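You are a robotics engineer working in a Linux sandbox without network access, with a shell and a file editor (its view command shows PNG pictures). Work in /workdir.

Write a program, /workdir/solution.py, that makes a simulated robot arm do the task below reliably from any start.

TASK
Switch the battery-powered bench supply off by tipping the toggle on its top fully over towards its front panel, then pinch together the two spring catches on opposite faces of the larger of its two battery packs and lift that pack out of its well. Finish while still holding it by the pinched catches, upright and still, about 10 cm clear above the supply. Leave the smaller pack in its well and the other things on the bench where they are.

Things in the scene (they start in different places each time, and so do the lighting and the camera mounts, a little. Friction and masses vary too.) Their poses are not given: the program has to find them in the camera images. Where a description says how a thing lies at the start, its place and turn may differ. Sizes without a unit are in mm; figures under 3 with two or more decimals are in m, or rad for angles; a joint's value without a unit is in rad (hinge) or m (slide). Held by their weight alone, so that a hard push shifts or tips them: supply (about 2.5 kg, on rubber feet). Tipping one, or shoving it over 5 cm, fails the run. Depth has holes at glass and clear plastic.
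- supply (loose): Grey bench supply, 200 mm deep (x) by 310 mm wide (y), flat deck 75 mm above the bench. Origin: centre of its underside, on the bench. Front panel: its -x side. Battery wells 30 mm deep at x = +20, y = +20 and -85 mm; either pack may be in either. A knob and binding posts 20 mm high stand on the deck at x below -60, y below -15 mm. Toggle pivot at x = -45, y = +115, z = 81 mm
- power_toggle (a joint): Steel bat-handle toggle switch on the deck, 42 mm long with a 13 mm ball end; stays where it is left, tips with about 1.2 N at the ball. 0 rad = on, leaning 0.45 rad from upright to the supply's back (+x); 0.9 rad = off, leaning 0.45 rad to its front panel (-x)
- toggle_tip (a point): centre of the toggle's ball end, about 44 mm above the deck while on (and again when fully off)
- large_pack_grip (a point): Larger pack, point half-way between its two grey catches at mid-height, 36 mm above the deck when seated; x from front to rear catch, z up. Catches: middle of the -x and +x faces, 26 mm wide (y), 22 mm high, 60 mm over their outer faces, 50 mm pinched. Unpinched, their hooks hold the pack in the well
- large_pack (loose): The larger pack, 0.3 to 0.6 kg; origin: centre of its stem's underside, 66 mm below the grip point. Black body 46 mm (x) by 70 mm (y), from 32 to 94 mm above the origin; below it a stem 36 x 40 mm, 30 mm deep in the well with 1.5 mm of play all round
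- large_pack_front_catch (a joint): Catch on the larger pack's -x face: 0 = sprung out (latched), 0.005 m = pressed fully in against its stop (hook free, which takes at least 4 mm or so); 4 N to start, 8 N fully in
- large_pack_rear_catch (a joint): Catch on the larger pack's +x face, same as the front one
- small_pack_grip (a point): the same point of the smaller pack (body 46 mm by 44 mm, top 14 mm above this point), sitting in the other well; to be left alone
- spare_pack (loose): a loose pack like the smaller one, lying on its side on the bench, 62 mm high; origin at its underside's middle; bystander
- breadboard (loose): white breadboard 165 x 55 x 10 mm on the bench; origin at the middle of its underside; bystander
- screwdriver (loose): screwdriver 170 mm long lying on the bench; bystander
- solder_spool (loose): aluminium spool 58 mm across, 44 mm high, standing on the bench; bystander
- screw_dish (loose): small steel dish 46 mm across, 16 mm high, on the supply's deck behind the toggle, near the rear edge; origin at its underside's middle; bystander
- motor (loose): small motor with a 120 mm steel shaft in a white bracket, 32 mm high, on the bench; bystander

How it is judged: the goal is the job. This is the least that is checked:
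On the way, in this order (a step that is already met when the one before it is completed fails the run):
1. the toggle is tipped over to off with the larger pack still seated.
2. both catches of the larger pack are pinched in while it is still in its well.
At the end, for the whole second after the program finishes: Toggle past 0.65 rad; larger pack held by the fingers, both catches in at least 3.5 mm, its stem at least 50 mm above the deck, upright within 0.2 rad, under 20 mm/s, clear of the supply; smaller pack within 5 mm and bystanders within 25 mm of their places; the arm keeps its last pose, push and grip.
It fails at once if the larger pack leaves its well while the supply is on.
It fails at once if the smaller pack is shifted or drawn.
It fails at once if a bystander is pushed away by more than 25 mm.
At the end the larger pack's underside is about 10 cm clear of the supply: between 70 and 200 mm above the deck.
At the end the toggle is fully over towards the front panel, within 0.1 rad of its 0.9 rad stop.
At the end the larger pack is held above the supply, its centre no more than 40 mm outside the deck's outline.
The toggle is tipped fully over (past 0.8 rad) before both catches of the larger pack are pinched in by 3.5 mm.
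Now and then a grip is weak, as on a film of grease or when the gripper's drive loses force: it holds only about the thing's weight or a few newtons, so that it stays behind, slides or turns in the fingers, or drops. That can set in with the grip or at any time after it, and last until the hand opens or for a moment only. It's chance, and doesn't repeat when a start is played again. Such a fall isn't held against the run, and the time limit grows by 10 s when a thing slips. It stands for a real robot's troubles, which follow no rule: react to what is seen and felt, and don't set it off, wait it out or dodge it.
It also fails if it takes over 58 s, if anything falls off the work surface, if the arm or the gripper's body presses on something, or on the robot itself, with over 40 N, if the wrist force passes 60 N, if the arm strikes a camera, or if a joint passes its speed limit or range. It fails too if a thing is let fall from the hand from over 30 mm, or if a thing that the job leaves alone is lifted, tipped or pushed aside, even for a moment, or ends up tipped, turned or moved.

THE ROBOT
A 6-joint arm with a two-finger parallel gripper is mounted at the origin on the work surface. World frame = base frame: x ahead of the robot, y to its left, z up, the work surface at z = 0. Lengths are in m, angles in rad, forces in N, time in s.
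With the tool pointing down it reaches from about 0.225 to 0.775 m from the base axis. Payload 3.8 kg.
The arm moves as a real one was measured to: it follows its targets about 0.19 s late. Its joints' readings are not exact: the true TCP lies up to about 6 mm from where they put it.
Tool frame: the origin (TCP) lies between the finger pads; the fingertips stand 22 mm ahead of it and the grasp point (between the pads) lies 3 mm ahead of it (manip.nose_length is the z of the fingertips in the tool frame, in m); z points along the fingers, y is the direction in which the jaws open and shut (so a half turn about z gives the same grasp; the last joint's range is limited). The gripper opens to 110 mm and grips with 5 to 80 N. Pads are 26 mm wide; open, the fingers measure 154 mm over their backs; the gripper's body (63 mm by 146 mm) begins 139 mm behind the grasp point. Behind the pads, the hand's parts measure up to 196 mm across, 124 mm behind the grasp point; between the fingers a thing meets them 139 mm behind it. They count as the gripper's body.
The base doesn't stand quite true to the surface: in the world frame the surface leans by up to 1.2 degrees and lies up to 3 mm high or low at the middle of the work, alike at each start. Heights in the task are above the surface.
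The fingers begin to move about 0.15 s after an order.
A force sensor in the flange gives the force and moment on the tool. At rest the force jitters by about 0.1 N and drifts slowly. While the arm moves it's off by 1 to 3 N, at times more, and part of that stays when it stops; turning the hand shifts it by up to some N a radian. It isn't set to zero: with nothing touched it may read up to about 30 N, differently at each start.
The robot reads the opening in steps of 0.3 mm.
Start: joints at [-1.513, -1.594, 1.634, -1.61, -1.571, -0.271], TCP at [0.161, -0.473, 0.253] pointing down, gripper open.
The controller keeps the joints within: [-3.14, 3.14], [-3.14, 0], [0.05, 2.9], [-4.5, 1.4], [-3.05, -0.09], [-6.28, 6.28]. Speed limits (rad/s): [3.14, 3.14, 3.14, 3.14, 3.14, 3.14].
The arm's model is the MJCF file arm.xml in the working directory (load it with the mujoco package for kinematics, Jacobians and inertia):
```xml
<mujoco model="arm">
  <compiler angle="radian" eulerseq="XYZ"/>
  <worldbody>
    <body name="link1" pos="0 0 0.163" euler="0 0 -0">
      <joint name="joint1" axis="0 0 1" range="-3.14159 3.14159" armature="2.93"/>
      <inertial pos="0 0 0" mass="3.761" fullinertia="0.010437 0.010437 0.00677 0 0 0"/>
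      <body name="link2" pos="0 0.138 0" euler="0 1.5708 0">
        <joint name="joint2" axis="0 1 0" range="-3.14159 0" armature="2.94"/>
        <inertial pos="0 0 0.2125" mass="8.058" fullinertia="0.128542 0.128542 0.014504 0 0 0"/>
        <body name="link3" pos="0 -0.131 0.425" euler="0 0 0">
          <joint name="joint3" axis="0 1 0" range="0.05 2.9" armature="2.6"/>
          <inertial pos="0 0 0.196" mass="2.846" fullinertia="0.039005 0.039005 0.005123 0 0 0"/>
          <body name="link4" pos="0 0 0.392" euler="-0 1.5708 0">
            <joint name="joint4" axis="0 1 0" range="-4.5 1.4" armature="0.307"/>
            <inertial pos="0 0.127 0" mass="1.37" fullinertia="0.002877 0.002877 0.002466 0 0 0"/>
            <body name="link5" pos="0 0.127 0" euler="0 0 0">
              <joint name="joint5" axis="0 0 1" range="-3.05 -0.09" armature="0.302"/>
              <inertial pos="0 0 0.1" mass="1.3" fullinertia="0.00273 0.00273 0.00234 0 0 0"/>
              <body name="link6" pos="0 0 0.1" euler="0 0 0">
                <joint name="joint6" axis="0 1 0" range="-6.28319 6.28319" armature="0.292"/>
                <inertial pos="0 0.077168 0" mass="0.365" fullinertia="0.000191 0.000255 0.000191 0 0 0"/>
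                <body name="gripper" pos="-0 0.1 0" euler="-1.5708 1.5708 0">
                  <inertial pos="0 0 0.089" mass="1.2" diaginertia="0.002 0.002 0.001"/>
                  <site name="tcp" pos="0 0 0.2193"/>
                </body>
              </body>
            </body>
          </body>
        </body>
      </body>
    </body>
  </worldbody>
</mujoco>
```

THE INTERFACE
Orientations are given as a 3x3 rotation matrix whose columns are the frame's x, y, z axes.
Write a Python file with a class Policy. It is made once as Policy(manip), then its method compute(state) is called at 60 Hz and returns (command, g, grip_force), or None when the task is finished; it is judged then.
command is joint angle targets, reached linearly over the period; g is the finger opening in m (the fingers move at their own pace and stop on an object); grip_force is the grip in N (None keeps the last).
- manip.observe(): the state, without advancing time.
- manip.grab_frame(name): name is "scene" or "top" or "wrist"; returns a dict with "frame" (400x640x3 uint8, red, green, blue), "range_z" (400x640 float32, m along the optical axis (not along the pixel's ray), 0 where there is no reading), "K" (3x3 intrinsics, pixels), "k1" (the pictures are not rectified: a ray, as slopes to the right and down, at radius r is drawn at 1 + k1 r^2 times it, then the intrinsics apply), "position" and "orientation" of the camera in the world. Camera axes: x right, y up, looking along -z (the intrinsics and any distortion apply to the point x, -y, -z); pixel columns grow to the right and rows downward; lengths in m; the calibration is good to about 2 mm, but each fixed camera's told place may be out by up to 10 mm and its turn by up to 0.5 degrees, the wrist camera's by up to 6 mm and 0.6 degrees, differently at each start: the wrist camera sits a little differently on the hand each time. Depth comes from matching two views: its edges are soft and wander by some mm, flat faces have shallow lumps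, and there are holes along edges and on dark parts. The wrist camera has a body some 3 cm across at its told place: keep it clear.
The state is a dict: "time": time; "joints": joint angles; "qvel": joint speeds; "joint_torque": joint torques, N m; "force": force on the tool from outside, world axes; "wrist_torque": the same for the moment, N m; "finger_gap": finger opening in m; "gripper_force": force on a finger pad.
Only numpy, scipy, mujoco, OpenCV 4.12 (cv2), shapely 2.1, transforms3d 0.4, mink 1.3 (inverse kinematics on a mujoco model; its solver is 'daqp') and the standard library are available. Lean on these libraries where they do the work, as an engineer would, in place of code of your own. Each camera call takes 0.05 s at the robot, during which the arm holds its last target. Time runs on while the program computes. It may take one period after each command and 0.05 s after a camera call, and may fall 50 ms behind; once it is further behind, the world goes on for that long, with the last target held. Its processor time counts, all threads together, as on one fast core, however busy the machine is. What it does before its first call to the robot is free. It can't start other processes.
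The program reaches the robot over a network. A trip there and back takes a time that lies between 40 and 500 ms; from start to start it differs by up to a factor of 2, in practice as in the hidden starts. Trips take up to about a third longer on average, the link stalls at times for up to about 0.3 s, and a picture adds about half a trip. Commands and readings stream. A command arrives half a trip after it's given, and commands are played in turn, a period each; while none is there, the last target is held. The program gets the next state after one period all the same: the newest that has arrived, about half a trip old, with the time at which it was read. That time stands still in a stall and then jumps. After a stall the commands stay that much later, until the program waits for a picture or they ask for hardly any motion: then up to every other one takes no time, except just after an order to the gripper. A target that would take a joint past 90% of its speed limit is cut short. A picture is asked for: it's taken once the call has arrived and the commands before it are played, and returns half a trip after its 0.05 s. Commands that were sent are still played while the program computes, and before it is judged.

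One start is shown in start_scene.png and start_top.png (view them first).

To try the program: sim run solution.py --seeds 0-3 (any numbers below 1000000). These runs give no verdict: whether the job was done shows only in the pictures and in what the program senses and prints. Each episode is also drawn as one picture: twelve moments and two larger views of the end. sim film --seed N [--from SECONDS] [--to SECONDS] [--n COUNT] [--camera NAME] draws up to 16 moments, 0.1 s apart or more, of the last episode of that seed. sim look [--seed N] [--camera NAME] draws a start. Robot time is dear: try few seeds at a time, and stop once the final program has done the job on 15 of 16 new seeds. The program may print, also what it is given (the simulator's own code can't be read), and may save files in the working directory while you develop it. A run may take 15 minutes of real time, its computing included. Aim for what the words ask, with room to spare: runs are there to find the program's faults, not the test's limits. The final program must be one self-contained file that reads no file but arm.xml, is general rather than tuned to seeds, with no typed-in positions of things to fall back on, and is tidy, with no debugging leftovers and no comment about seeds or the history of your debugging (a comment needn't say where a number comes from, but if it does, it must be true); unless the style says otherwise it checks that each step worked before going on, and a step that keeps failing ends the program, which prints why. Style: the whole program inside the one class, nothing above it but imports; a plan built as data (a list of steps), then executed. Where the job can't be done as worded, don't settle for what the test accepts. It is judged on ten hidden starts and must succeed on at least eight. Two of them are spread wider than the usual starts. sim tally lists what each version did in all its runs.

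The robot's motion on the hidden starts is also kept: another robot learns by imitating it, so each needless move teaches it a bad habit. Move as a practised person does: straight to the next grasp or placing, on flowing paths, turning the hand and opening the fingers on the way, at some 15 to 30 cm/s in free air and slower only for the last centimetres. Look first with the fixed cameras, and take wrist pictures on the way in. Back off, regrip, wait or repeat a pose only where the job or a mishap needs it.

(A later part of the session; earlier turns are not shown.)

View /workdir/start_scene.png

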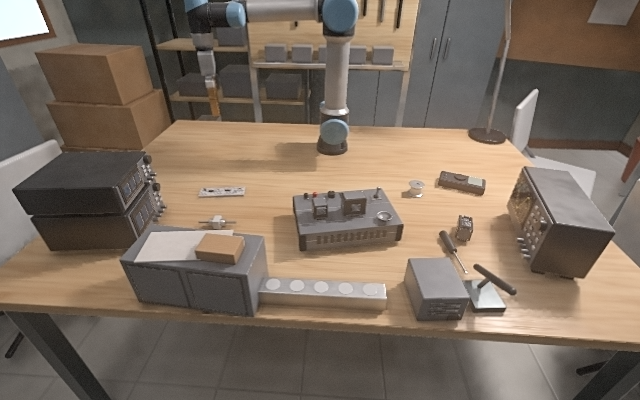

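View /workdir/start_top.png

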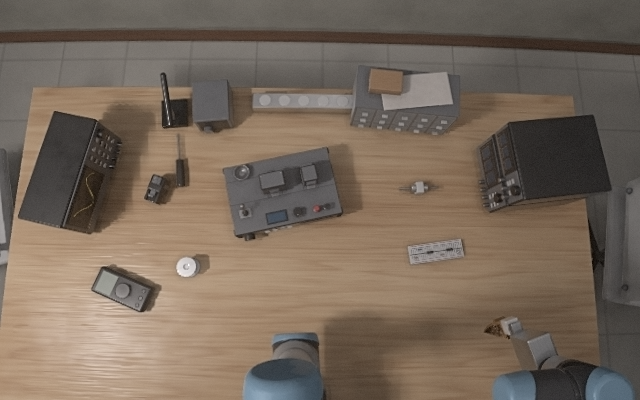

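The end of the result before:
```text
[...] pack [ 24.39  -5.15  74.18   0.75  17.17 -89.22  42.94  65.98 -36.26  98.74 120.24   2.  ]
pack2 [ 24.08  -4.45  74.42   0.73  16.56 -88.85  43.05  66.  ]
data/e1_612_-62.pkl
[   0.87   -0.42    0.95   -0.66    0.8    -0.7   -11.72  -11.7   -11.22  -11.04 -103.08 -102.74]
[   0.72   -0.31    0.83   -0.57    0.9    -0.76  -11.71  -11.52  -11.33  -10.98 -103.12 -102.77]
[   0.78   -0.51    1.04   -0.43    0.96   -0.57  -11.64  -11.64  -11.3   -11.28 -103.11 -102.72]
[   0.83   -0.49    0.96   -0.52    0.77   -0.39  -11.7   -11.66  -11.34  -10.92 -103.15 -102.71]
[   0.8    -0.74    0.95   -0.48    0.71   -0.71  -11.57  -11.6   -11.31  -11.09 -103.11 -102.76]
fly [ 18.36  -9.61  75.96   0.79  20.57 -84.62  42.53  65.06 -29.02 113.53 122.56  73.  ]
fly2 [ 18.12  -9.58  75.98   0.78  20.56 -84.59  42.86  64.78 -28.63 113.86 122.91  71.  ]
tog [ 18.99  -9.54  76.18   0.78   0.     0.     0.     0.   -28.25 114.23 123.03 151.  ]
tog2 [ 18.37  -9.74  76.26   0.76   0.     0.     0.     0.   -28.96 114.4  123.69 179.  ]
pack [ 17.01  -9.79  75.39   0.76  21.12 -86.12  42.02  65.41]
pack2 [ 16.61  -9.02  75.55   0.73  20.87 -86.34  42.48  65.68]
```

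```bash
cd /workdir; cat dev/base.py > dev/e2.py; cat >> dev/e2.py <<'E'
class Policy(Base):
    tag='e2'
    def mode(s,v,w=.0015):
        h,e=np.histogram(v,np.arange(v.min(),v.max()+.002,.001));m=e[h.argmax()]+.0005
        for _ in range(5): m=v[abs(v-m)<w].mean()
        return m
    def run(s):
        f=s.pic('start');a,R0=s.fk(s.q);L=((s.cloud(f)-a)@R0)[f['range_z']>0];g=.0553
        b=(L[:,2]>-.06)&(L[:,2]<0)
        dy=np.mean([s.mode(L[b&(abs(k*L[:,1]-g)<.01)&(abs(L[:,0]+.002)<.006),1]) for k in(1,-1)])
        dx=s.mode(L[b&(abs(abs(L[:,1]-dy)-g-.008)<.005)&(abs(L[:,0]+.013)<.012),0])+.012
        dz=s.mode(L[(abs(L[:,2]+.1)<.012)&(abs(abs(L[:,1]-dy)-g-.006)<.004)&(abs(L[:,0]+.003)<.006),2])+.1
        off=np.array([dx,dy,dz]);print(off)
        o,R,wy=s.o,s.R,s.wy=s.coarse(s.pic('top','top'))
        GG=np.array([[0,1,0],[1,0,0],[0,0,-1.]]).T;G=R@GG
        W=lambda *a:o+R@np.array(a)
        yield from s.move(W(-.06,.03,.22),G,3); f=s.pic('fly')
        P=s.cloud(f)[f['range_z']>0]-G@off;L=(P-o)@R;T=P[(abs(L[:,0])<.115)&(abs(L[:,1])<.175)&(abs(L[:,2]-.075)<.015)];w=np.ones(len(T),bool)
        for t in(6,3,2,2):
            c=np.linalg.lstsq(np.c_[T[w,:2],np.ones(w.sum())],T[w,2],rcond=None)[0];r=T[:,:2]@c[:2]+c[2]-T[:,2];w=abs(r)<t/1000
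        n=np.r_[-c[:2],1];n/=np.linalg.norm(n);x=R[:,0]-n*(n@R[:,0]);x/=np.linalg.norm(x);R=np.c_[x,np.cross(n,x),n];o=np.r_[o[:2],c@[*o[:2],1]]-.075*n
        L=(T[w]-o)@R
        ys=np.arange(-.12,.04,.01);lo=[L[abs(L[:,1]-y)<.002,0].min() for y in ys];hi=[L[abs(L[:,1]-y)<.002,0].max() for y in ys]
        k=np.polyfit(ys,(np.array(lo)+hi)/2,1);y0=np.percentile(L[abs(L[:,0]+.05)<.02,1],[.2,99.8]);print(k,np.mean(hi)-np.mean(lo),y0)
        o=o+R@[k[1],y0.mean(),0];R=R@Rot.from_rotvec([0,0,-k[0]]).as_matrix();G=R@GG;s.o,s.R=o,R
        s.g=.085;s.f=20
        yield from s.move(W(-.010-.0425,.115,.17),G,.8)
        yield from s.move(W(-.010-.0425,.115,.127),G,.8); yield from s.wait(.4);f0=s.st['force'].copy()
        yield from s.move(W(-.052-.0425,.115,.127),G,1.5)
        for i in range(360):
            s.q=s.ik(W(-.052-.0425-i*.003/60,.115,.127),G,s.q);yield
            if (s.st['force']-f0)@R[:,0]>6:break
        yield from s.wait(.6);s.pic('pushed')
        yield from s.move(W(-.052-.0425,.115,.127),G,.4)
        s.f=5
        for i in range(30):
            s.g-=.0007;yield
        yield from s.wait(.6);s.pic('pushed2');s.g=.085;yield from s.wait(.4)
        yield from s.move(W(-.09,.115,.19),G,.8);s.pic('up')
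        yield from s.move(W(.02,wy,.19),G,1.4);s.pic('pack')
        yield from s.move(W(.02,wy,.114),G,1.2);yield from s.wait(.4);s.pic('pack2');s.f=12
        for i in range(40):
            s.g-=.0011;yield
        yield from s.wait(.6)
        yield from s.move(W(.023,wy,.114),G,1);yield from s.move(W(.017,wy,.114),G,2);yield from s.move(W(.02,wy,.114),G,1)
        s.f=40; yield from s.wait(.6);s.pic('grip')
        yield from s.move(W(.02,wy,.154),G,1.2);yield from s.move(W(.02,wy,.244),G,1);yield from s.wait(1);s.pic('held')
E
sim run dev/e2.py --seeds 3,4; cat > dev/pl.py <<'E'
import pickle,glob,numpy as np,sys
np.set_printoptions(precision=1,suppress=True,linewidth=200,floatmode='fixed')
for p in sorted(glob.glob(sys.argv[1])):
    d=pickle.load(open(p,'rb'));l=d['log'];o,R=d['o'],d['R'];print(p)
    l=l[l[:,0]>float(sys.argv[2])]
    for r in l[::int(sys.argv[3])]: print('%.2f'%r[0],(r[1:4]-o)@R*1000,(r[4:7]-r[1:4])@R*1000,(r[7:10]-l[0,7:10])@R,'gap %.1f F %.1f g %.1f'%(r[10]*1000,r[11],r[12]*1000))
E
python dev/pl.py 'data/e2*' 5.5 10
```

```text
seed 3: ran (26.34 s, 0.05 s of it while the program computed)
  peaks (forces smoothed over 0.04 s; joint_speed as a share of its limit): {'wrist_N': 12.12, 'joint_speed': 0.32}
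  printed:
    [ 0.00086992  0.00089309 -0.00294467]
    rect 0.6120965480804443 -0.06217171251773834 0.20669487118721008 0.3138047158718109 0.04742506918823741 [ 0.01025262 -0.01227753 -0.00110242]
    [np.float64(0.12587211384531102), np.float64(0.1394230205343243)]
    [0.00050224 0.00116008] 0.1975621628773586 [-0.15471271  0.15155251]
seed 4: ran (25.97 s)
  peaks (forces smoothed over 0.04 s; joint_speed as a share of its limit): {'wrist_N': 10.65, 'joint_speed': 0.4}
  printed:
    [-0.00052243  0.00100628  0.00367461]
    rect 0.5391185283660889 0.04567886143922806 0.3155643939971924 0.20799218118190765 -0.03033207323545728 [ 0.00863003 -0.00616894 -0.00736801]
    [np.float64(0.13947809209953382), np.float64(0.12659105570810553)]
    [-0.00816892  0.00887658] 0.19580698413736802 [-0.15786342  0.14627457]
seed 3 drawn, picture: /workdir/pics/film_11_3.png
seed 4 drawn, picture: /workdir/pics/film_11_4.png
2 run
data/e2_549_39.pkl
5.51 [-52.5 115.0 127.5] [-0.0  0.0 -0.5] [0.0 0.0 0.0] gap 84.9 F 0.0 g 85.0
5.67 [-52.5 115.0 127.1] [-1.2  0.0 -0.1] [-0.1 -0.3 -0.2] gap 84.9 F 0.0 g 85.0
5.84 [-53.2 115.0 127.0] [-4.5 -0.0 -0.0] [ 0.1  0.1 -0.4] gap 84.9 F 0.0 g 85.0
6.01 [-55.8 115.0 127.0] [-8.5  0.0  0.0] [ 0.3 -0.5 -1.0] gap 84.9 F 0.0 g 85.0
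6.17 [-61.0 115.0 127.0] [-11.6   0.0   0.0] [ 0.5  0.0 -1.1] gap 84.9 F 0.0 g 85.0
6.34 [-67.9 115.0 127.4] [-13.2   0.0  -0.4] [ 2.7 -0.8  1.5] gap 84.9 F 1.3 g 85.0
6.50 [-76.0 115.0 127.3] [-12.3   0.0  -0.3] [2.1 0.1 0.9] gap 84.9 F 1.0 g 85.0
6.67 [-84.2 115.0 127.3] [-8.5 -0.0 -0.3] [ 2.0 -0.6  0.7] gap 84.9 F 0.8 g 85.0
6.84 [-89.9 115.0 127.3] [-4.5 -0.0 -0.3] [ 2.9  0.2 -0.9] gap 84.9 F 1.1 g 85.0
7.01 [-93.0 115.0 127.1] [-1.6  0.0 -0.1] [ 2.6 -0.3 -1.1] gap 84.9 F 1.0 g 85.0
7.17 [-94.1 115.0 127.1] [-1.1  0.0 -0.1] [ 2.4 -0.1 -0.9] gap 84.9 F 0.9 g 85.0
7.34 [-94.6 115.0 127.1] [-1.0  0.0 -0.1] [ 2.7  0.2 -0.5] gap 84.9 F 0.9 g 85.0
7.51 [-95.1 115.0 127.1] [-1.0  0.0 -0.1] [ 2.7  0.2 -1.5] gap 84.9 F 0.9 g 85.0
7.67 [-95.6 115.0 127.1] [-1.0  0.0 -0.1] [ 2.4 -0.1 -1.2] gap 84.9 F 0.9 g 85.0
7.84 [-96.1 115.0 127.2] [-1.1  0.0 -0.2] [ 3.7  0.0 -1.5] gap 84.9 F 1.2 g 85.0
8.01 [-96.4 115.0 127.2] [-1.2  0.0 -0.2] [ 4.6  0.2 -1.5] gap 85.2 F 1.8 g 85.0
8.18 [-96.7 115.0 127.3] [-1.3  0.0 -0.3] [ 5.4  0.3 -1.7] gap 85.2 F 2.3 g 85.0
8.34 [-97.0 115.0 127.4] [-1.0  0.0 -0.4] [ 6.8  0.2 -2.0] gap 85.2 F 2.8 g 85.0
8.51 [-97.1 114.9 127.4] [-0.9  0.1 -0.4] [ 7.8  0.8 -1.7] gap 85.2 F 3.0 g 85.0
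8.68 [-97.2 114.9 127.4] [-0.9  0.1 -0.4] [ 7.1  0.5 -1.6] gap 85.2 F 3.0 g 85.0
9.00 [-97.2 114.9 127.4] [-0.5  0.1 -0.4] [ 7.8  0.3 -1.9] gap 85.2 F 3.0 g 85.0
9.17 [-97.0 114.9 127.4] [ 1.8  0.1 -0.4] [ 6.5  0.4 -0.8] gap 85.2 F 2.7 g 85.0
9.33 [-95.9 115.0 127.3] [ 1.4  0.0 -0.3] [ 2.0 -0.1  0.3] gap 84.9 F 0.9 g 83.6
9.50 [-94.9 115.0 127.0] [ 0.4  0.0 -0.0] [ 0.1 -0.4 -0.3] gap 84.9 F 0.1 g 76.6
9.67 [-94.2 115.0 127.2] [-0.3  0.0 -0.2] [ 4.7 -0.1 -0.2] gap 80.5 F 1.9 g 69.6
9.83 [-93.2 114.9 127.6] [-1.3  0.1 -0.6] [10.1 -0.2 -1.7] gap 75.9 F 4.3 g 64.0
10.00 [-93.2 114.9 127.6] [-1.3  0.1 -0.6] [ 9.7 -0.5 -1.5] gap 75.9 F 4.3 g 64.0
10.17 [-93.2 114.9 127.6] [-1.3  0.1 -0.6] [10.2 -0.2 -1.6] gap 75.9 F 4.3 g 64.0
10.33 [-93.2 114.9 127.6] [-1.3  0.1 -0.6] [ 9.4 -0.6 -1.3] gap 75.9 F 4.3 g 64.0
10.66 [-93.2 114.9 127.6] [-1.3  0.1 -0.6] [10.3 -0.3 -1.5] gap 75.9 F 4.3 g 85.0
10.82 [-93.8 114.9 127.4] [-0.7  0.1 -0.4] [ 0.6 -0.7 -0.4] gap 81.4 F 0.5 g 85.0
10.98 [-94.5 115.0 127.0] [-0.0  0.0  0.0] [ 0.1 -0.0 -0.4] gap 84.9 F 0.0 g 85.0
11.16 [-94.5 115.0 127.1] [0.5 0.0 6.5] [-0.0  0.1 -0.3] gap 84.9 F 0.0 g 85.0
11.32 [-94.4 115.0 130.2] [ 1.8  0.0 23.4] [-0.5 -0.3 -1.9] gap 84.9 F 0.0 g 85.0
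11.49 [-93.3 115.0 144.0] [ 2.4 -0.0 32.8] [ 0.4 -0.1 -2.0] gap 84.9 F 0.0 g 85.0
11.66 [-91.5 115.0 165.3] [ 1.4 -0.0 23.7] [ 0.4  0.7 -0.9] gap 84.9 F 0.0 g 85.0
11.98 [-90.0 115.0 188.4] [ 0.1 -0.1  1.6] [-0.0 -0.1 -0.4] gap 84.9 F 0.0 g 85.0
12.15 [-89.9 114.9 189.7] [ 3.8 -3.3  0.3] [-0.1 -0.3 -1.0] gap 84.9 F 0.0 g 85.0
12.32 [-87.9 113.2 190.0] [ 13.8 -12.0   0.0] [-0.9  0.6 -0.2] gap 84.9 F 0.0 g 85.0
12.48 [-79.8 106.3 190.0] [ 25.6 -22.2  -0.0] [-1.2  0.5 -1.1] gap 84.9 F 0.0 g 85.0
12.65 [-63.8  92.7 190.1] [ 33.7 -29.4  -0.1] [ 0.2  0.8 -0.4] gap 84.9 F 0.0 g 85.0
12.82 [-42.0  74.0 190.2] [ 34.9 -30.6  -0.2] [ 0.3  0.8 -0.6] gap 84.9 F 0.0 g 85.0
12.98 [-18.8  54.0 190.2] [ 28.7 -25.3  -0.2] [ 0.7 -0.3  0.3] gap 84.9 F 0.0 g 85.0
13.15 [  0.9  36.8 190.1] [ 17.5 -15.4  -0.1] [ 0.1 -0.7 -1.0] gap 84.9 F 0.0 g 85.0
13.32 [ 13.5  25.7 190.0] [ 6.5 -5.7  0.0] [-0.3  0.3  0.4] gap 84.9 F 0.0 g 85.0
13.65 [ 19.7  20.2 190.0] [ 0.3 -0.2 -1.6] [-0.2  0.1 -0.7] gap 84.9 F 0.0 g 85.0
13.82 [ 20.0  20.0 189.2] [-0.0 -0.0 -9.5] [-0.1 -0.1 -0.7] gap 84.9 F 0.0 g 85.0
13.97 [ 20.1  20.0 184.3] [ -0.1   0.0 -20.6] [-0.3  0.4  0.4] gap 84.9 F 0.0 g 85.0
14.15 [ 20.2  20.0 171.5] [ -0.2   0.0 -27.3] [0.2 0.1 0.1] gap 84.9 F 0.0 g 85.0
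14.32 [ 20.2  20.0 153.9] [ -0.2   0.0 -26.9] [-0.2  0.1 -0.8] gap 84.9 F 0.0 g 85.0
14.48 [ 20.1  20.0 135.8] [ -0.1   0.0 -19.1] [ 0.4 -0.4  0.2] gap 84.9 F 0.0 g 85.0
14.65 [ 20.0  20.0 122.3] [ 0.0  0.0 -8.3] [-0.2  0.1 -0.5] gap 84.9 F 0.0 g 85.0
14.82 [ 19.9  20.0 115.9] [ 0.1 -0.0 -1.9] [-0.0 -0.7 -0.8] gap 84.9 F 0.0 g 85.0
14.98 [ 20.0  20.0 114.3] [ 0.0 -0.0 -0.3] [ 0.3 -0.6 -0.5] gap 84.9 F 0.0 g 85.0
15.31 [ 20.0  20.0 114.0] [ 0.0 -0.0 -0.0] [ 0.3 -0.8 -0.7] gap 84.9 F 0.0 g 80.6
15.47 [ 20.0  20.0 114.0] [-0.0 -0.0 -0.0] [ 0.1 -0.7 -0.5] gap 84.6 F 0.0 g 69.6
15.64 [ 20.0  20.0 114.0] [ 0.0 -0.0  0.0] [ 0.2 -0.4 -0.1] gap 75.9 F 0.0 g 58.6
15.81 [ 20.0  20.0 114.0] [ 0.0 -0.0  0.0] [-0.1 -0.8 -0.2] gap 65.0 F 0.0 g 47.6
15.97 [ 20.1  20.0 114.1] [-0.1  0.0 -0.1] [ 0.0 -0.5  0.9] gap 54.1 F 6.0 g 41.0
16.14 [ 20.2  20.0 114.2] [-0.2  0.0 -0.2] [-0.5 -0.7  1.7] gap 47.5 F 12.0 g 41.0
16.31 [ 20.1  20.0 114.2] [-0.1  0.0 -0.2] [-0.1 -0.5  1.8] gap 47.5 F 12.0 g 41.0
16.48 [ 20.1  20.0 114.2] [-0.1  0.0 -0.2] [-0.3 -0.7  1.9] gap 47.5 F 12.0 g 41.0
16.64 [ 20.1  20.0 114.2] [-0.1  0.0 -0.2] [ 0.1 -0.8  1.9] gap 47.5 F 12.0 g 41.0
16.81 [ 20.2  20.0 114.2] [ 0.3  0.0 -0.2] [-0.6 -0.8  2.1] gap 47.5 F 12.0 g 41.0
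16.98 [ 20.3  20.0 114.2] [ 1.0 -0.0 -0.2] [-1.9 -0.7  2.7] gap 47.5 F 12.0 g 41.0
17.14 [ 20.8  20.0 114.2] [ 1.4 -0.0 -0.2] [-3.0 -0.3  3.5] gap 47.5 F 12.0 g 41.0
17.31 [ 21.7  20.0 114.2] [ 1.1 -0.0 -0.2] [-3.2 -0.6  3.3] gap 47.5 F 12.0 g 41.0
17.48 [ 22.2  20.0 114.1] [ 0.8 -0.0 -0.1] [-5.8 -0.4  5.2] gap 47.8 F 12.0 g 41.0
17.64 [ 22.4  20.0 114.1] [ 0.6 -0.0 -0.1] [-8.1 -0.5  6.2] gap 47.8 F 12.0 g 41.0
17.81 [ 22.4  20.0 114.1] [ 0.4 -0.0 -0.1] [-7.7 -0.1  6.9] gap 47.8 F 12.0 g 41.0
17.98 [ 22.4  20.0 114.1] [ 0.1 -0.0 -0.1] [-7.6 -0.1  6.3] gap 47.8 F 12.0 g 41.0
18.14 [ 22.2  20.0 114.1] [-0.3  0.0 -0.1] [-6.3 -0.4  5.5] gap 47.8 F 12.0 g 41.0
18.31 [ 22.0  20.0 114.2] [-0.9  0.0 -0.2] [-3.1 -0.6  3.6] gap 47.8 F 12.0 g 41.0
18.47 [ 21.6  20.0 114.2] [-1.4  0.0 -0.2] [ 0.1 -0.6  1.8] gap 47.5 F 12.0 g 41.0
18.64 [ 21.0  20.0 114.3] [-1.7  0.0 -0.3] [ 2.0 -0.7  0.6] gap 47.5 F 12.0 g 41.0
18.81 [ 20.1  20.0 114.3] [-1.7  0.0 -0.3] [ 1.9 -0.6  0.8] gap 47.5 F 12.0 g 41.0
18.98 [ 19.2  20.0 114.3] [-1.5  0.0 -0.3] [ 1.5 -0.6  0.8] gap 47.5 F 12.0 g 41.0
19.14 [ 18.4  20.0 114.3] [-1.2  0.0 -0.3] [ 1.9 -0.4  0.8] gap 47.5 F 12.0 g 41.0
19.31 [ 18.1  20.0 114.3] [-1.1  0.0 -0.3] [ 4.7 -0.2 -1.1] gap 47.5 F 12.0 g 41.0
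19.48 [ 17.9  20.0 114.4] [-0.9  0.0 -0.4] [ 6.4 -0.3 -1.3] gap 47.5 F 12.0 g 41.0
19.64 [ 17.9  20.0 114.4] [-0.8  0.0 -0.4] [ 6.5 -0.0 -1.9] gap 47.5 F 12.0 g 41.0
19.81 [ 17.8  20.0 114.4] [-0.4  0.0 -0.4] [ 6.5  0.1 -1.6] gap 47.5 F 12.0 g 41.0
19.98 [ 18.0  20.0 114.4] [ 0.3  0.0 -0.4] [ 4.9  0.2 -0.5] gap 47.5 F 12.0 g 41.0
20.14 [ 18.3  20.0 114.3] [ 0.9 -0.0 -0.3] [2.4 0.6 0.8] gap 47.5 F 12.0 g 41.0
20.31 [ 18.9  20.0 114.2] [ 1.0 -0.0 -0.2] [-1.4 -0.1  2.7] gap 47.5 F 12.0 g 41.0
20.48 [ 19.4  20.0 114.2] [ 0.6 -0.0 -0.2] [-2.3  0.3  3.5] gap 47.5 F 12.0 g 41.0
20.64 [ 19.9  20.0 114.3] [ 0.1  0.0 -0.3] [-3.1  0.1  5.1] gap 45.3 F 40.0 g 41.0
20.81 [ 19.9  20.0 114.3] [ 0.1 -0.0 -0.3] [-4.0  0.1  5.5] gap 45.3 F 40.0 g 41.0
20.97 [ 20.0  20.0 114.3] [ 0.0  0.0 -0.3] [-3.2 -0.4  5.2] gap 45.3 F 40.0 g 41.0
21.31 [ 20.0  20.0 114.3] [ 0.0  0.0 -0.3] [-3.2 -0.3  5.3] gap 45.3 F 40.0 g 41.0
21.48 [ 20.0  20.0 114.3] [0.0 0.0 1.1] [-2.8 -0.2  4.9] gap 45.3 F 40.0 g 41.0
21.64 [ 19.8  20.0 114.6] [ 0.2 -0.0  6.3] [-0.6 -0.1 -6.2] gap 45.3 F 40.0 g 41.0
21.81 [ 19.6  20.0 117.7] [ 0.4 -0.0 12.1] [-0.4 -0.2 -5.6] gap 45.3 F 40.0 g 41.0
21.98 [ 19.6  20.0 124.9] [ 0.4 -0.0 15.2] [-0.1 -0.3 -5.4] gap 45.3 F 40.0 g 41.0
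22.14 [ 19.7  20.0 134.5] [ 0.3 -0.0 14.1] [-0.2 -0.5 -6.0] gap 45.3 F 40.0 g 41.0
22.31 [ 19.8  20.0 143.7] [ 0.2 -0.0  9.4] [ 0.2  0.4 -6.5] gap 45.3 F 40.0 g 41.0
22.48 [ 19.8  20.0 150.1] [ 0.2 -0.0  3.9] [-0.5 -0.0 -6.0] gap 45.3 F 40.0 g 41.0
22.64 [ 19.7  20.0 152.8] [ 0.3 -0.0  4.4] [-0.4 -0.1 -6.0] gap 45.3 F 40.0 g 41.0
22.81 [ 19.6  20.0 154.9] [ 0.4 -0.0 18.0] [-0.8 -0.2 -6.4] gap 45.3 F 40.0 g 41.0
22.98 [ 19.6  20.0 164.8] [ 0.4 -0.0 34.2] [-0.1 -0.6 -6.7] gap 45.3 F 40.0 g 41.0
23.14 [ 19.8  20.0 185.7] [ 0.2 -0.0 39.4] [-0.3 -0.2 -6.7] gap 45.3 F 40.0 g 41.0
23.31 [ 20.1  20.0 211.4] [-0.1  0.0 29.4] [-0.3  0.1 -5.7] gap 45.3 F 40.0 g 41.0
23.48 [ 20.1  20.0 231.8] [-0.1  0.0 12.2] [-0.3 -0.6 -4.9] gap 45.3 F 40.0 g 41.0
23.64 [ 19.9  20.0 241.0] [ 0.1 -0.0  3.0] [-0.2 -0.2 -6.0] gap 45.3 F 40.0 g 41.0
23.81 [ 19.8  20.0 243.1] [ 0.2 -0.0  0.9] [-0.7 -0.7 -5.9] gap 45.3 F 40.0 g 41.0
23.98 [ 19.8  20.0 243.4] [ 0.2 -0.0  0.6] [-0.5 -0.4 -6.0] gap 45.3 F 40.0 g 41.0
24.14 [ 19.8  20.0 243.5] [ 0.2 -0.0  0.5] [-0.7 -0.4 -5.8] gap 45.3 F 40.0 g 41.0
24.31 [ 19.8  20.0 243.5] [ 0.2 -0.0  0.5] [-0.6 -0.3 -5.7] gap 45.3 F 40.0 g 41.0
24.47 [ 19.8  20.0 243.5] [ 0.2 -0.0  0.5] [-0.3 -0.5 -5.7] gap 45.3 F 40.0 g 41.0
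data/e2_615_-64.pkl
5.52 [-52.5 115.0 127.1] [-0.0 -0.0 -0.1] [0.0 0.0 0.0] gap 84.9 F 0.0 g 85.0
5.69 [-52.5 115.0 127.0] [-1.2 -0.0 -0.0] [-0.0 -0.6 -0.4] gap 84.9 F 0.0 g 85.0
5.86 [-53.2 115.0 127.0] [-4.4  0.0  0.0] [ 0.4 -0.8 -0.2] gap 84.9 F 0.0 g 85.0
6.03 [-56.0 115.0 127.0] [-8.3  0.0  0.0] [ 0.0 -0.5 -0.1] gap 84.9 F 0.0 g 85.0
6.18 [-61.0 115.0 127.0] [-11.6   0.0   0.0] [ 0.8 -0.9  0.1] gap 84.9 F 0.0 g 85.0
6.35 [-68.4 115.0 127.1] [-12.8   0.0  -0.1] [ 2.1  0.2 -0.2] gap 84.9 F 1.0 g 85.0
6.53 [-76.8 114.9 127.3] [-11.4   0.1  -0.3] [ 1.5 -0.5  1.3] gap 84.9 F 1.0 g 85.0
6.68 [-84.2 115.0 127.3] [-8.5  0.0 -0.3] [ 1.1 -0.3  1.3] gap 84.9 F 0.8 g 85.0
6.85 [-89.9 115.0 127.2] [-4.4  0.0 -0.2] [ 1.5 -0.7 -0.4] gap 84.9 F 1.0 g 85.0
7.02 [-93.0 115.0 127.2] [-1.6  0.0 -0.2] [ 2.1 -1.0 -0.3] gap 84.9 F 1.0 g 85.0
7.19 [-94.1 115.0 127.1] [-1.0  0.0 -0.1] [ 2.0 -1.0 -0.6] gap 84.9 F 1.0 g 85.0
7.32 [-94.5 115.0 127.1] [-1.1  0.0 -0.1] [ 2.1 -0.9 -0.9] gap 84.9 F 0.9 g 85.0
7.53 [-95.1 115.0 127.1] [-1.0  0.0 -0.1] [ 2.2 -1.2 -0.9] gap 84.9 F 0.9 g 85.0
7.68 [-95.5 115.0 127.1] [-1.2  0.0 -0.1] [ 2.0 -0.6 -0.2] gap 84.9 F 0.9 g 85.0
7.85 [-95.9 115.0 127.1] [-1.2  0.0 -0.1] [ 2.5 -0.9 -0.6] gap 84.9 F 0.9 g 85.0
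8.02 [-96.4 115.0 127.1] [-1.2  0.0 -0.1] [ 2.2 -0.8 -0.3] gap 84.9 F 0.9 g 85.0
8.18 [-96.9 115.0 127.2] [-1.3  0.0 -0.2] [ 3.3 -1.5 -0.5] gap 84.9 F 1.3 g 85.0
8.35 [-97.2 115.0 127.2] [-1.4  0.0 -0.2] [ 4.7 -1.0 -0.9] gap 85.2 F 1.8 g 85.0
8.52 [-97.6 115.0 127.3] [-1.6  0.0 -0.3] [ 5.9 -0.7 -1.0] gap 85.2 F 2.4 g 85.0
8.68 [-97.9 115.0 127.4] [-1.4  0.0 -0.4] [ 7.0 -0.2 -1.0] gap 85.2 F 3.0 g 85.0
8.86 [-98.2 114.9 127.5] [-1.1  0.1 -0.5] [ 8.4 -0.7 -1.1] gap 85.2 F 3.5 g 85.0
9.02 [-98.2 114.9 127.5] [-1.1  0.1 -0.5] [ 8.5 -0.6 -1.1] gap 85.2 F 3.7 g 85.0
9.34 [-98.3 114.9 127.5] [-1.0  0.1 -0.5] [ 8.4 -0.4 -1.3] gap 85.2 F 3.7 g 85.0
9.51 [-98.2 114.9 127.5] [ 1.0  0.1 -0.5] [ 8.6 -0.1 -1.0] gap 85.2 F 3.7 g 85.0
9.68 [-97.4 115.0 127.4] [ 2.8  0.0 -0.4] [ 3.3 -0.2  0.7] gap 85.2 F 1.8 g 85.0
9.85 [-95.6 115.0 127.1] [ 1.1  0.0 -0.1] [ 0.1 -0.5 -0.1] gap 84.9 F 0.1 g 80.1
10.01 [-94.7 115.0 127.0] [ 0.2 -0.0  0.0] [-0.1 -0.9  0.0] gap 83.8 F 0.1 g 73.1
10.18 [-93.9 115.0 127.3] [-0.6  0.0 -0.3] [ 7.3 -0.5 -0.4] gap 77.0 F 3.3 g 66.1
10.35 [-93.3 114.9 127.6] [-1.2  0.1 -0.6] [ 9.6 -1.0 -1.0] gap 74.5 F 4.4 g 64.0
10.52 [-93.3 114.9 127.6] [-1.2  0.1 -0.6] [ 9.6 -1.2 -0.9] gap 74.5 F 4.4 g 64.0
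10.68 [-93.3 114.9 127.6] [-1.2  0.1 -0.6] [ 9.6 -0.9 -0.8] gap 74.5 F 4.4 g 64.0
11.00 [-93.3 114.9 127.6] [-1.2  0.1 -0.6] [ 9.9 -0.8 -0.9] gap 74.5 F 4.4 g 85.0
11.17 [-93.3 114.9 127.6] [-1.2  0.1 -0.6] [ 9.8 -0.8 -0.8] gap 74.5 F 4.4 g 85.0
11.33 [-94.5 115.0 127.0] [-0.0  0.0 -0.0] [-0.2 -0.8 -0.9] gap 84.4 F 0.0 g 85.0
11.49 [-94.5 115.0 127.0] [0.1 0.0 1.6] [-0.3 -1.3 -0.4] gap 84.9 F 0.0 g 85.0
11.66 [-94.5 115.0 127.7] [ 1.1 -0.0 14.5] [-0.2 -0.9 -0.8] gap 84.9 F 0.0 g 85.0
11.83 [-93.9 115.0 136.4] [ 2.2 -0.0 29.5] [-0.4 -0.8 -1.8] gap 84.9 F 0.0 g 85.0
12.00 [-92.3 115.0 155.5] [ 2.0  0.0 29.3] [ 0.1 -0.1 -1.1] gap 84.9 F 0.0 g 85.0
12.16 [-90.8 114.9 175.0] [ 0.8  0.1 15.0] [ 0.0 -1.0 -0.2] gap 84.9 F 0.0 g 85.0
12.47 [-90.0 115.0 189.3] [ 1.1 -2.1  0.7] [-0.6 -0.9 -0.6] gap 84.9 F 0.0 g 85.0
12.64 [-89.4 113.9 189.9] [  8.2 -14.9   0.1] [ 0.0 -0.7 -0.7] gap 84.9 F 0.0 g 85.0
12.81 [-84.8 105.7 190.0] [ 19.8 -36.2  -0.0] [-0.8  0.5  0.5] gap 84.9 F 0.0 g 85.0
12.97 [-72.5  84.0 190.2] [ 30.2 -55.6  -0.2] [-0.2  1.0 -0.6] gap 84.9 F 0.0 g 85.0
13.15 [-52.6  48.2 190.2] [ 34.5 -63.9  -0.2] [ 0.6 -0.7 -0.8] gap 84.9 F 0.0 g 85.0
13.31 [-32.7  12.4 190.4] [ 35.1 -65.4  -0.4] [-1.2 -0.7  0.4] gap 84.9 F 0.0 g 85.0
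13.48 [ -9.7 -29.6 190.3] [ 25.0 -46.9  -0.3] [ 1.1 -1.1 -0.2] gap 84.9 F 0.0 g 85.0
13.64 [  6.5 -59.7 190.2] [ 13.3 -24.9  -0.2] [ 1.0 -1.5  0.0] gap 84.9 F 0.0 g 85.0
13.97 [ 19.2 -83.5 189.9] [ 0.8 -1.5 -0.1] [-0.1 -0.7 -0.4] gap 84.9 F 0.0 g 85.0
14.13 [ 19.9 -84.8 189.8] [ 0.1 -0.2 -4.7] [-0.5 -0.1 -0.3] gap 84.9 F 0.0 g 85.0
14.31 [ 20.1 -85.0 186.9] [ -0.1  -0.0 -14.4] [ 0.1 -0.3 -0.2] gap 84.9 F 0.0 g 85.0
14.47 [ 20.1 -85.1 178.0] [ -0.1   0.1 -24.0] [-0.2 -0.2  0.8] gap 84.9 F 0.0 g 85.0
14.63 [ 20.2 -85.1 162.8] [ -0.2   0.1 -27.9] [-0.7 -0.9  0.0] gap 84.9 F 0.0 g 85.0
14.80 [ 20.1 -85.1 144.5] [ -0.1   0.1 -23.7] [-0.0 -1.3 -0.0] gap 84.9 F 0.0 g 85.0
14.97 [ 20.0 -85.0 127.5] [ -0.0   0.0 -12.9] [-0.8 -0.5 -0.2] gap 84.9 F 0.0 g 85.0
15.13 [ 20.0 -85.0 118.2] [ 0.0 -0.0 -4.2] [-0.1 -0.4 -0.1] gap 84.9 F 0.0 g 85.0
15.31 [ 20.0 -85.0 114.7] [ 0.0 -0.0 -0.7] [-0.3 -0.5 -0.1] gap 84.9 F 0.0 g 85.0
15.47 [ 20.0 -85.0 114.1] [ 0.0 -0.0 -0.1] [-0.2 -0.8  0.2] gap 84.9 F 0.0 g 85.0
15.78 [ 20.0 -85.0 114.0] [ 0.0 -0.0 -0.0] [ 0.3 -0.8  0.2] gap 84.9 F 0.0 g 75.1
15.96 [ 20.0 -85.0 114.0] [-0.0  0.0 -0.0] [-0.0 -0.9 -0.1] gap 80.3 F 0.0 g 64.1
16.12 [ 20.0 -85.0 114.0] [ 0.0 -0.0 -0.0] [ 0.1 -0.8  0.3] gap 69.9 F 0.0 g 53.1
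16.28 [ 19.9 -85.0 114.0] [0.1 0.0 0.0] [ 1.5 -0.9  2.9] gap 59.0 F 4.1 g 42.1
16.45 [ 20.1 -85.0 114.1] [-0.1  0.0 -0.1] [-0.0 -0.8  2.0] gap 48.6 F 8.0 g 41.0
16.62 [ 20.0 -85.0 114.2] [-0.0  0.0 -0.2] [-1.0 -0.9  2.6] gap 47.5 F 12.0 g 41.0
16.78 [ 20.0 -85.0 114.2] [-0.0  0.0 -0.2] [-1.0 -0.5  2.5] gap 47.5 F 12.0 g 41.0
16.95 [ 20.0 -85.0 114.2] [-0.0  0.0 -0.2] [-1.3 -0.4  2.7] gap 47.5 F 12.0 g 41.0
17.12 [ 20.0 -85.0 114.2] [ 0.2  0.0 -0.2] [-1.2 -1.2  2.6] gap 47.5 F 12.0 g 41.0
17.28 [ 20.1 -85.0 114.2] [ 0.8  0.0 -0.2] [-1.8 -0.7  2.6] gap 47.5 F 12.0 g 41.0
17.45 [ 20.5 -85.0 114.2] [ 1.3  0.0 -0.2] [-2.0 -0.4  2.9] gap 47.5 F 12.0 g 41.0
17.62 [ 21.0 -85.1 114.1] [ 1.5  0.1 -0.1] [-5.3 -0.1  4.6] gap 47.5 F 12.0 g 41.0
17.78 [ 21.5 -85.1 114.1] [ 1.4  0.1 -0.1] [-8.5  0.2  6.1] gap 48.0 F 12.0 g 41.0
17.96 [ 22.0 -85.1 114.1] [ 1.0  0.1 -0.1] [-9.5  0.2  7.1] gap 48.6 F 12.0 g 41.0
18.12 [ 22.1 -85.1 114.1] [ 0.8  0.1 -0.1] [-10.3   0.1   7.0] gap 48.9 F 12.0 g 41.0
18.28 [ 22.1 -85.1 114.1] [ 0.5  0.1 -0.1] [-9.9  0.2  6.8] gap 48.9 F 12.0 g 41.0
18.46 [ 22.0 -85.2 114.1] [ 0.2  0.2 -0.1] [-9.4  0.1  6.6] gap 48.6 F 12.0 g 41.0
18.62 [ 21.7 -85.1 114.1] [-0.2  0.1 -0.1] [-8.5 -0.2  6.2] gap 48.3 F 12.0 g 41.0
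18.78 [ 21.3 -85.1 114.1] [-0.6  0.1 -0.1] [-6.7 -0.3  5.1] gap 47.8 F 12.0 g 41.0
18.96 [ 20.8 -85.1 114.2] [-1.1  0.1 -0.2] [-2.6 -0.4  3.2] gap 47.5 F 12.0 g 41.0
19.12 [ 20.3 -85.1 114.2] [-1.5  0.1 -0.2] [ 1.1 -0.6  1.1] gap 47.5 F 12.0 g 41.0
19.28 [ 19.6 -85.1 114.3] [-1.5  0.1 -0.3] [ 1.5 -1.0  1.3] gap 47.5 F 12.0 g 41.0
19.45 [ 18.7 -85.0 114.3] [-1.3  0.0 -0.3] [ 1.6 -1.1  1.5] gap 47.5 F 12.0 g 41.0
19.62 [ 18.1 -85.0 114.3] [-0.9  0.0 -0.3] [ 1.6 -0.9  1.3] gap 47.5 F 12.0 g 41.0
19.79 [ 17.6 -85.0 114.3] [-0.6  0.0 -0.3] [ 2.0 -1.1  1.6] gap 47.5 F 12.0 g 41.0
19.95 [ 17.4 -85.0 114.3] [-0.4  0.0 -0.3] [ 2.0 -0.6  1.3] gap 47.5 F 12.0 g 41.0
20.12 [ 17.3 -85.0 114.3] [-0.1  0.0 -0.3] [ 1.9 -0.6  1.3] gap 47.5 F 12.0 g 41.0
20.29 [ 17.4 -85.0 114.2] [ 0.5  0.0 -0.2] [ 1.3 -0.4  1.4] gap 47.5 F 12.0 g 41.0
20.45 [ 17.6 -85.0 114.2] [ 1.1 -0.0 -0.2] [-1.3 -0.5  2.3] gap 47.5 F 12.0 g 41.0
20.62 [ 18.3 -85.1 114.2] [ 1.3  0.1 -0.2] [-1.9 -0.5  2.4] gap 47.5 F 12.0 g 41.0
20.78 [ 19.1 -85.1 114.2] [ 0.9  0.1 -0.2] [-2.4 -1.1  2.9] gap 47.5 F 12.0 g 41.0
20.95 [ 19.7 -85.1 114.2] [ 0.3  0.1 -0.2] [-1.9 -0.6  3.0] gap 47.5 F 12.0 g 41.0
21.12 [ 19.9 -85.1 114.3] [ 0.1  0.1 -0.3] [-2.7 -0.6  4.4] gap 45.3 F 40.0 g 41.0
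21.29 [ 19.9 -85.1 114.3] [ 0.1  0.1 -0.3] [-2.7 -0.8  4.1] gap 45.3 F 40.0 g 41.0
21.46 [ 19.9 -85.1 114.3] [ 0.1  0.1 -0.3] [-2.4 -0.8  4.4] gap 45.3 F 40.0 g 41.0
21.77 [ 19.9 -85.1 114.3] [ 0.1  0.1 -0.0] [-2.6 -0.5  4.2] gap 45.3 F 40.0 g 41.0
21.95 [ 19.9 -85.1 114.4] [0.1 0.1 3.2] [-1.1 -1.1  0.3] gap 45.3 F 40.0 g 41.0
22.11 [ 19.6 -84.8 115.6] [ 0.4 -0.2  9.4] [ 0.4 -1.3 -5.9] gap 45.3 F 40.0 g 41.0
22.27 [ 19.7 -84.8 121.2] [ 0.3 -0.2 13.9] [-0.2 -0.5 -5.9] gap 45.3 F 40.0 g 41.0
22.44 [ 19.7 -84.9 129.9] [ 0.3 -0.1 14.8] [-0.2 -0.7 -5.8] gap 45.3 F 40.0 g 41.0
22.61 [ 19.8 -84.9 139.5] [ 0.2 -0.1 11.9] [ 0.1 -1.4 -5.4] gap 45.3 F 40.0 g 41.0
22.77 [ 19.8 -84.9 147.3] [ 0.2 -0.1  6.6] [ 0.3 -0.2 -5.7] gap 45.3 F 40.0 g 41.0
22.94 [ 19.8 -84.9 151.8] [ 0.2 -0.1  2.7] [ 0.4 -0.6 -4.6] gap 45.3 F 40.0 g 41.0
23.11 [ 19.7 -84.9 153.3] [ 0.3 -0.1 10.0] [ 0.0 -0.7 -5.8] gap 45.3 F 40.0 g 41.0
23.28 [ 19.6 -84.8 158.8] [ 0.4 -0.2 26.4] [ 0.5 -0.8 -6.8] gap 45.3 F 40.0 g 41.0
23.44 [ 19.7 -84.9 174.0] [ 0.3 -0.1 38.9] [ 0.6 -0.2 -6.5] gap 45.3 F 40.0 g 41.0
23.61 [ 20.0 -85.0 198.5] [ 0.0 -0.0 36.2] [ 0.5 -1.0 -5.7] gap 45.3 F 40.0 g 41.0
23.78 [ 20.1 -85.0 223.8] [-0.1  0.0 19.8] [-0.4 -0.4 -5.3] gap 45.3 F 40.0 g 41.0
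23.95 [ 20.0 -85.0 238.2] [-0.0  0.0  5.8] [-0.2 -0.0 -4.2] gap 45.3 F 40.0 g 41.0
24.11 [ 19.9 -84.9 242.4] [ 0.1 -0.1  1.6] [ 0.1 -0.6 -5.5] gap 45.3 F 40.0 g 41.0
24.27 [ 19.8 -84.9 243.2] [ 0.2 -0.1  0.8] [-0.5 -0.3 -5.9] gap 45.3 F 40.0 g 41.0
24.44 [ 19.8 -84.9 243.4] [ 0.2 -0.1  0.6] [-0.4 -0.2 -5.4] gap 45.3 F 40.0 g 41.0
24.61 [ 19.8 -84.9 243.4] [ 0.2 -0.1  0.6] [-0.5 -0.1 -5.7] gap 45.3 F 40.0 g 41.0
24.78 [ 19.8 -84.9 243.4] [ 0.2 -0.1  0.6] [-0.6 -0.3 -5.6] gap 45.3 F 40.0 g 41.0
```

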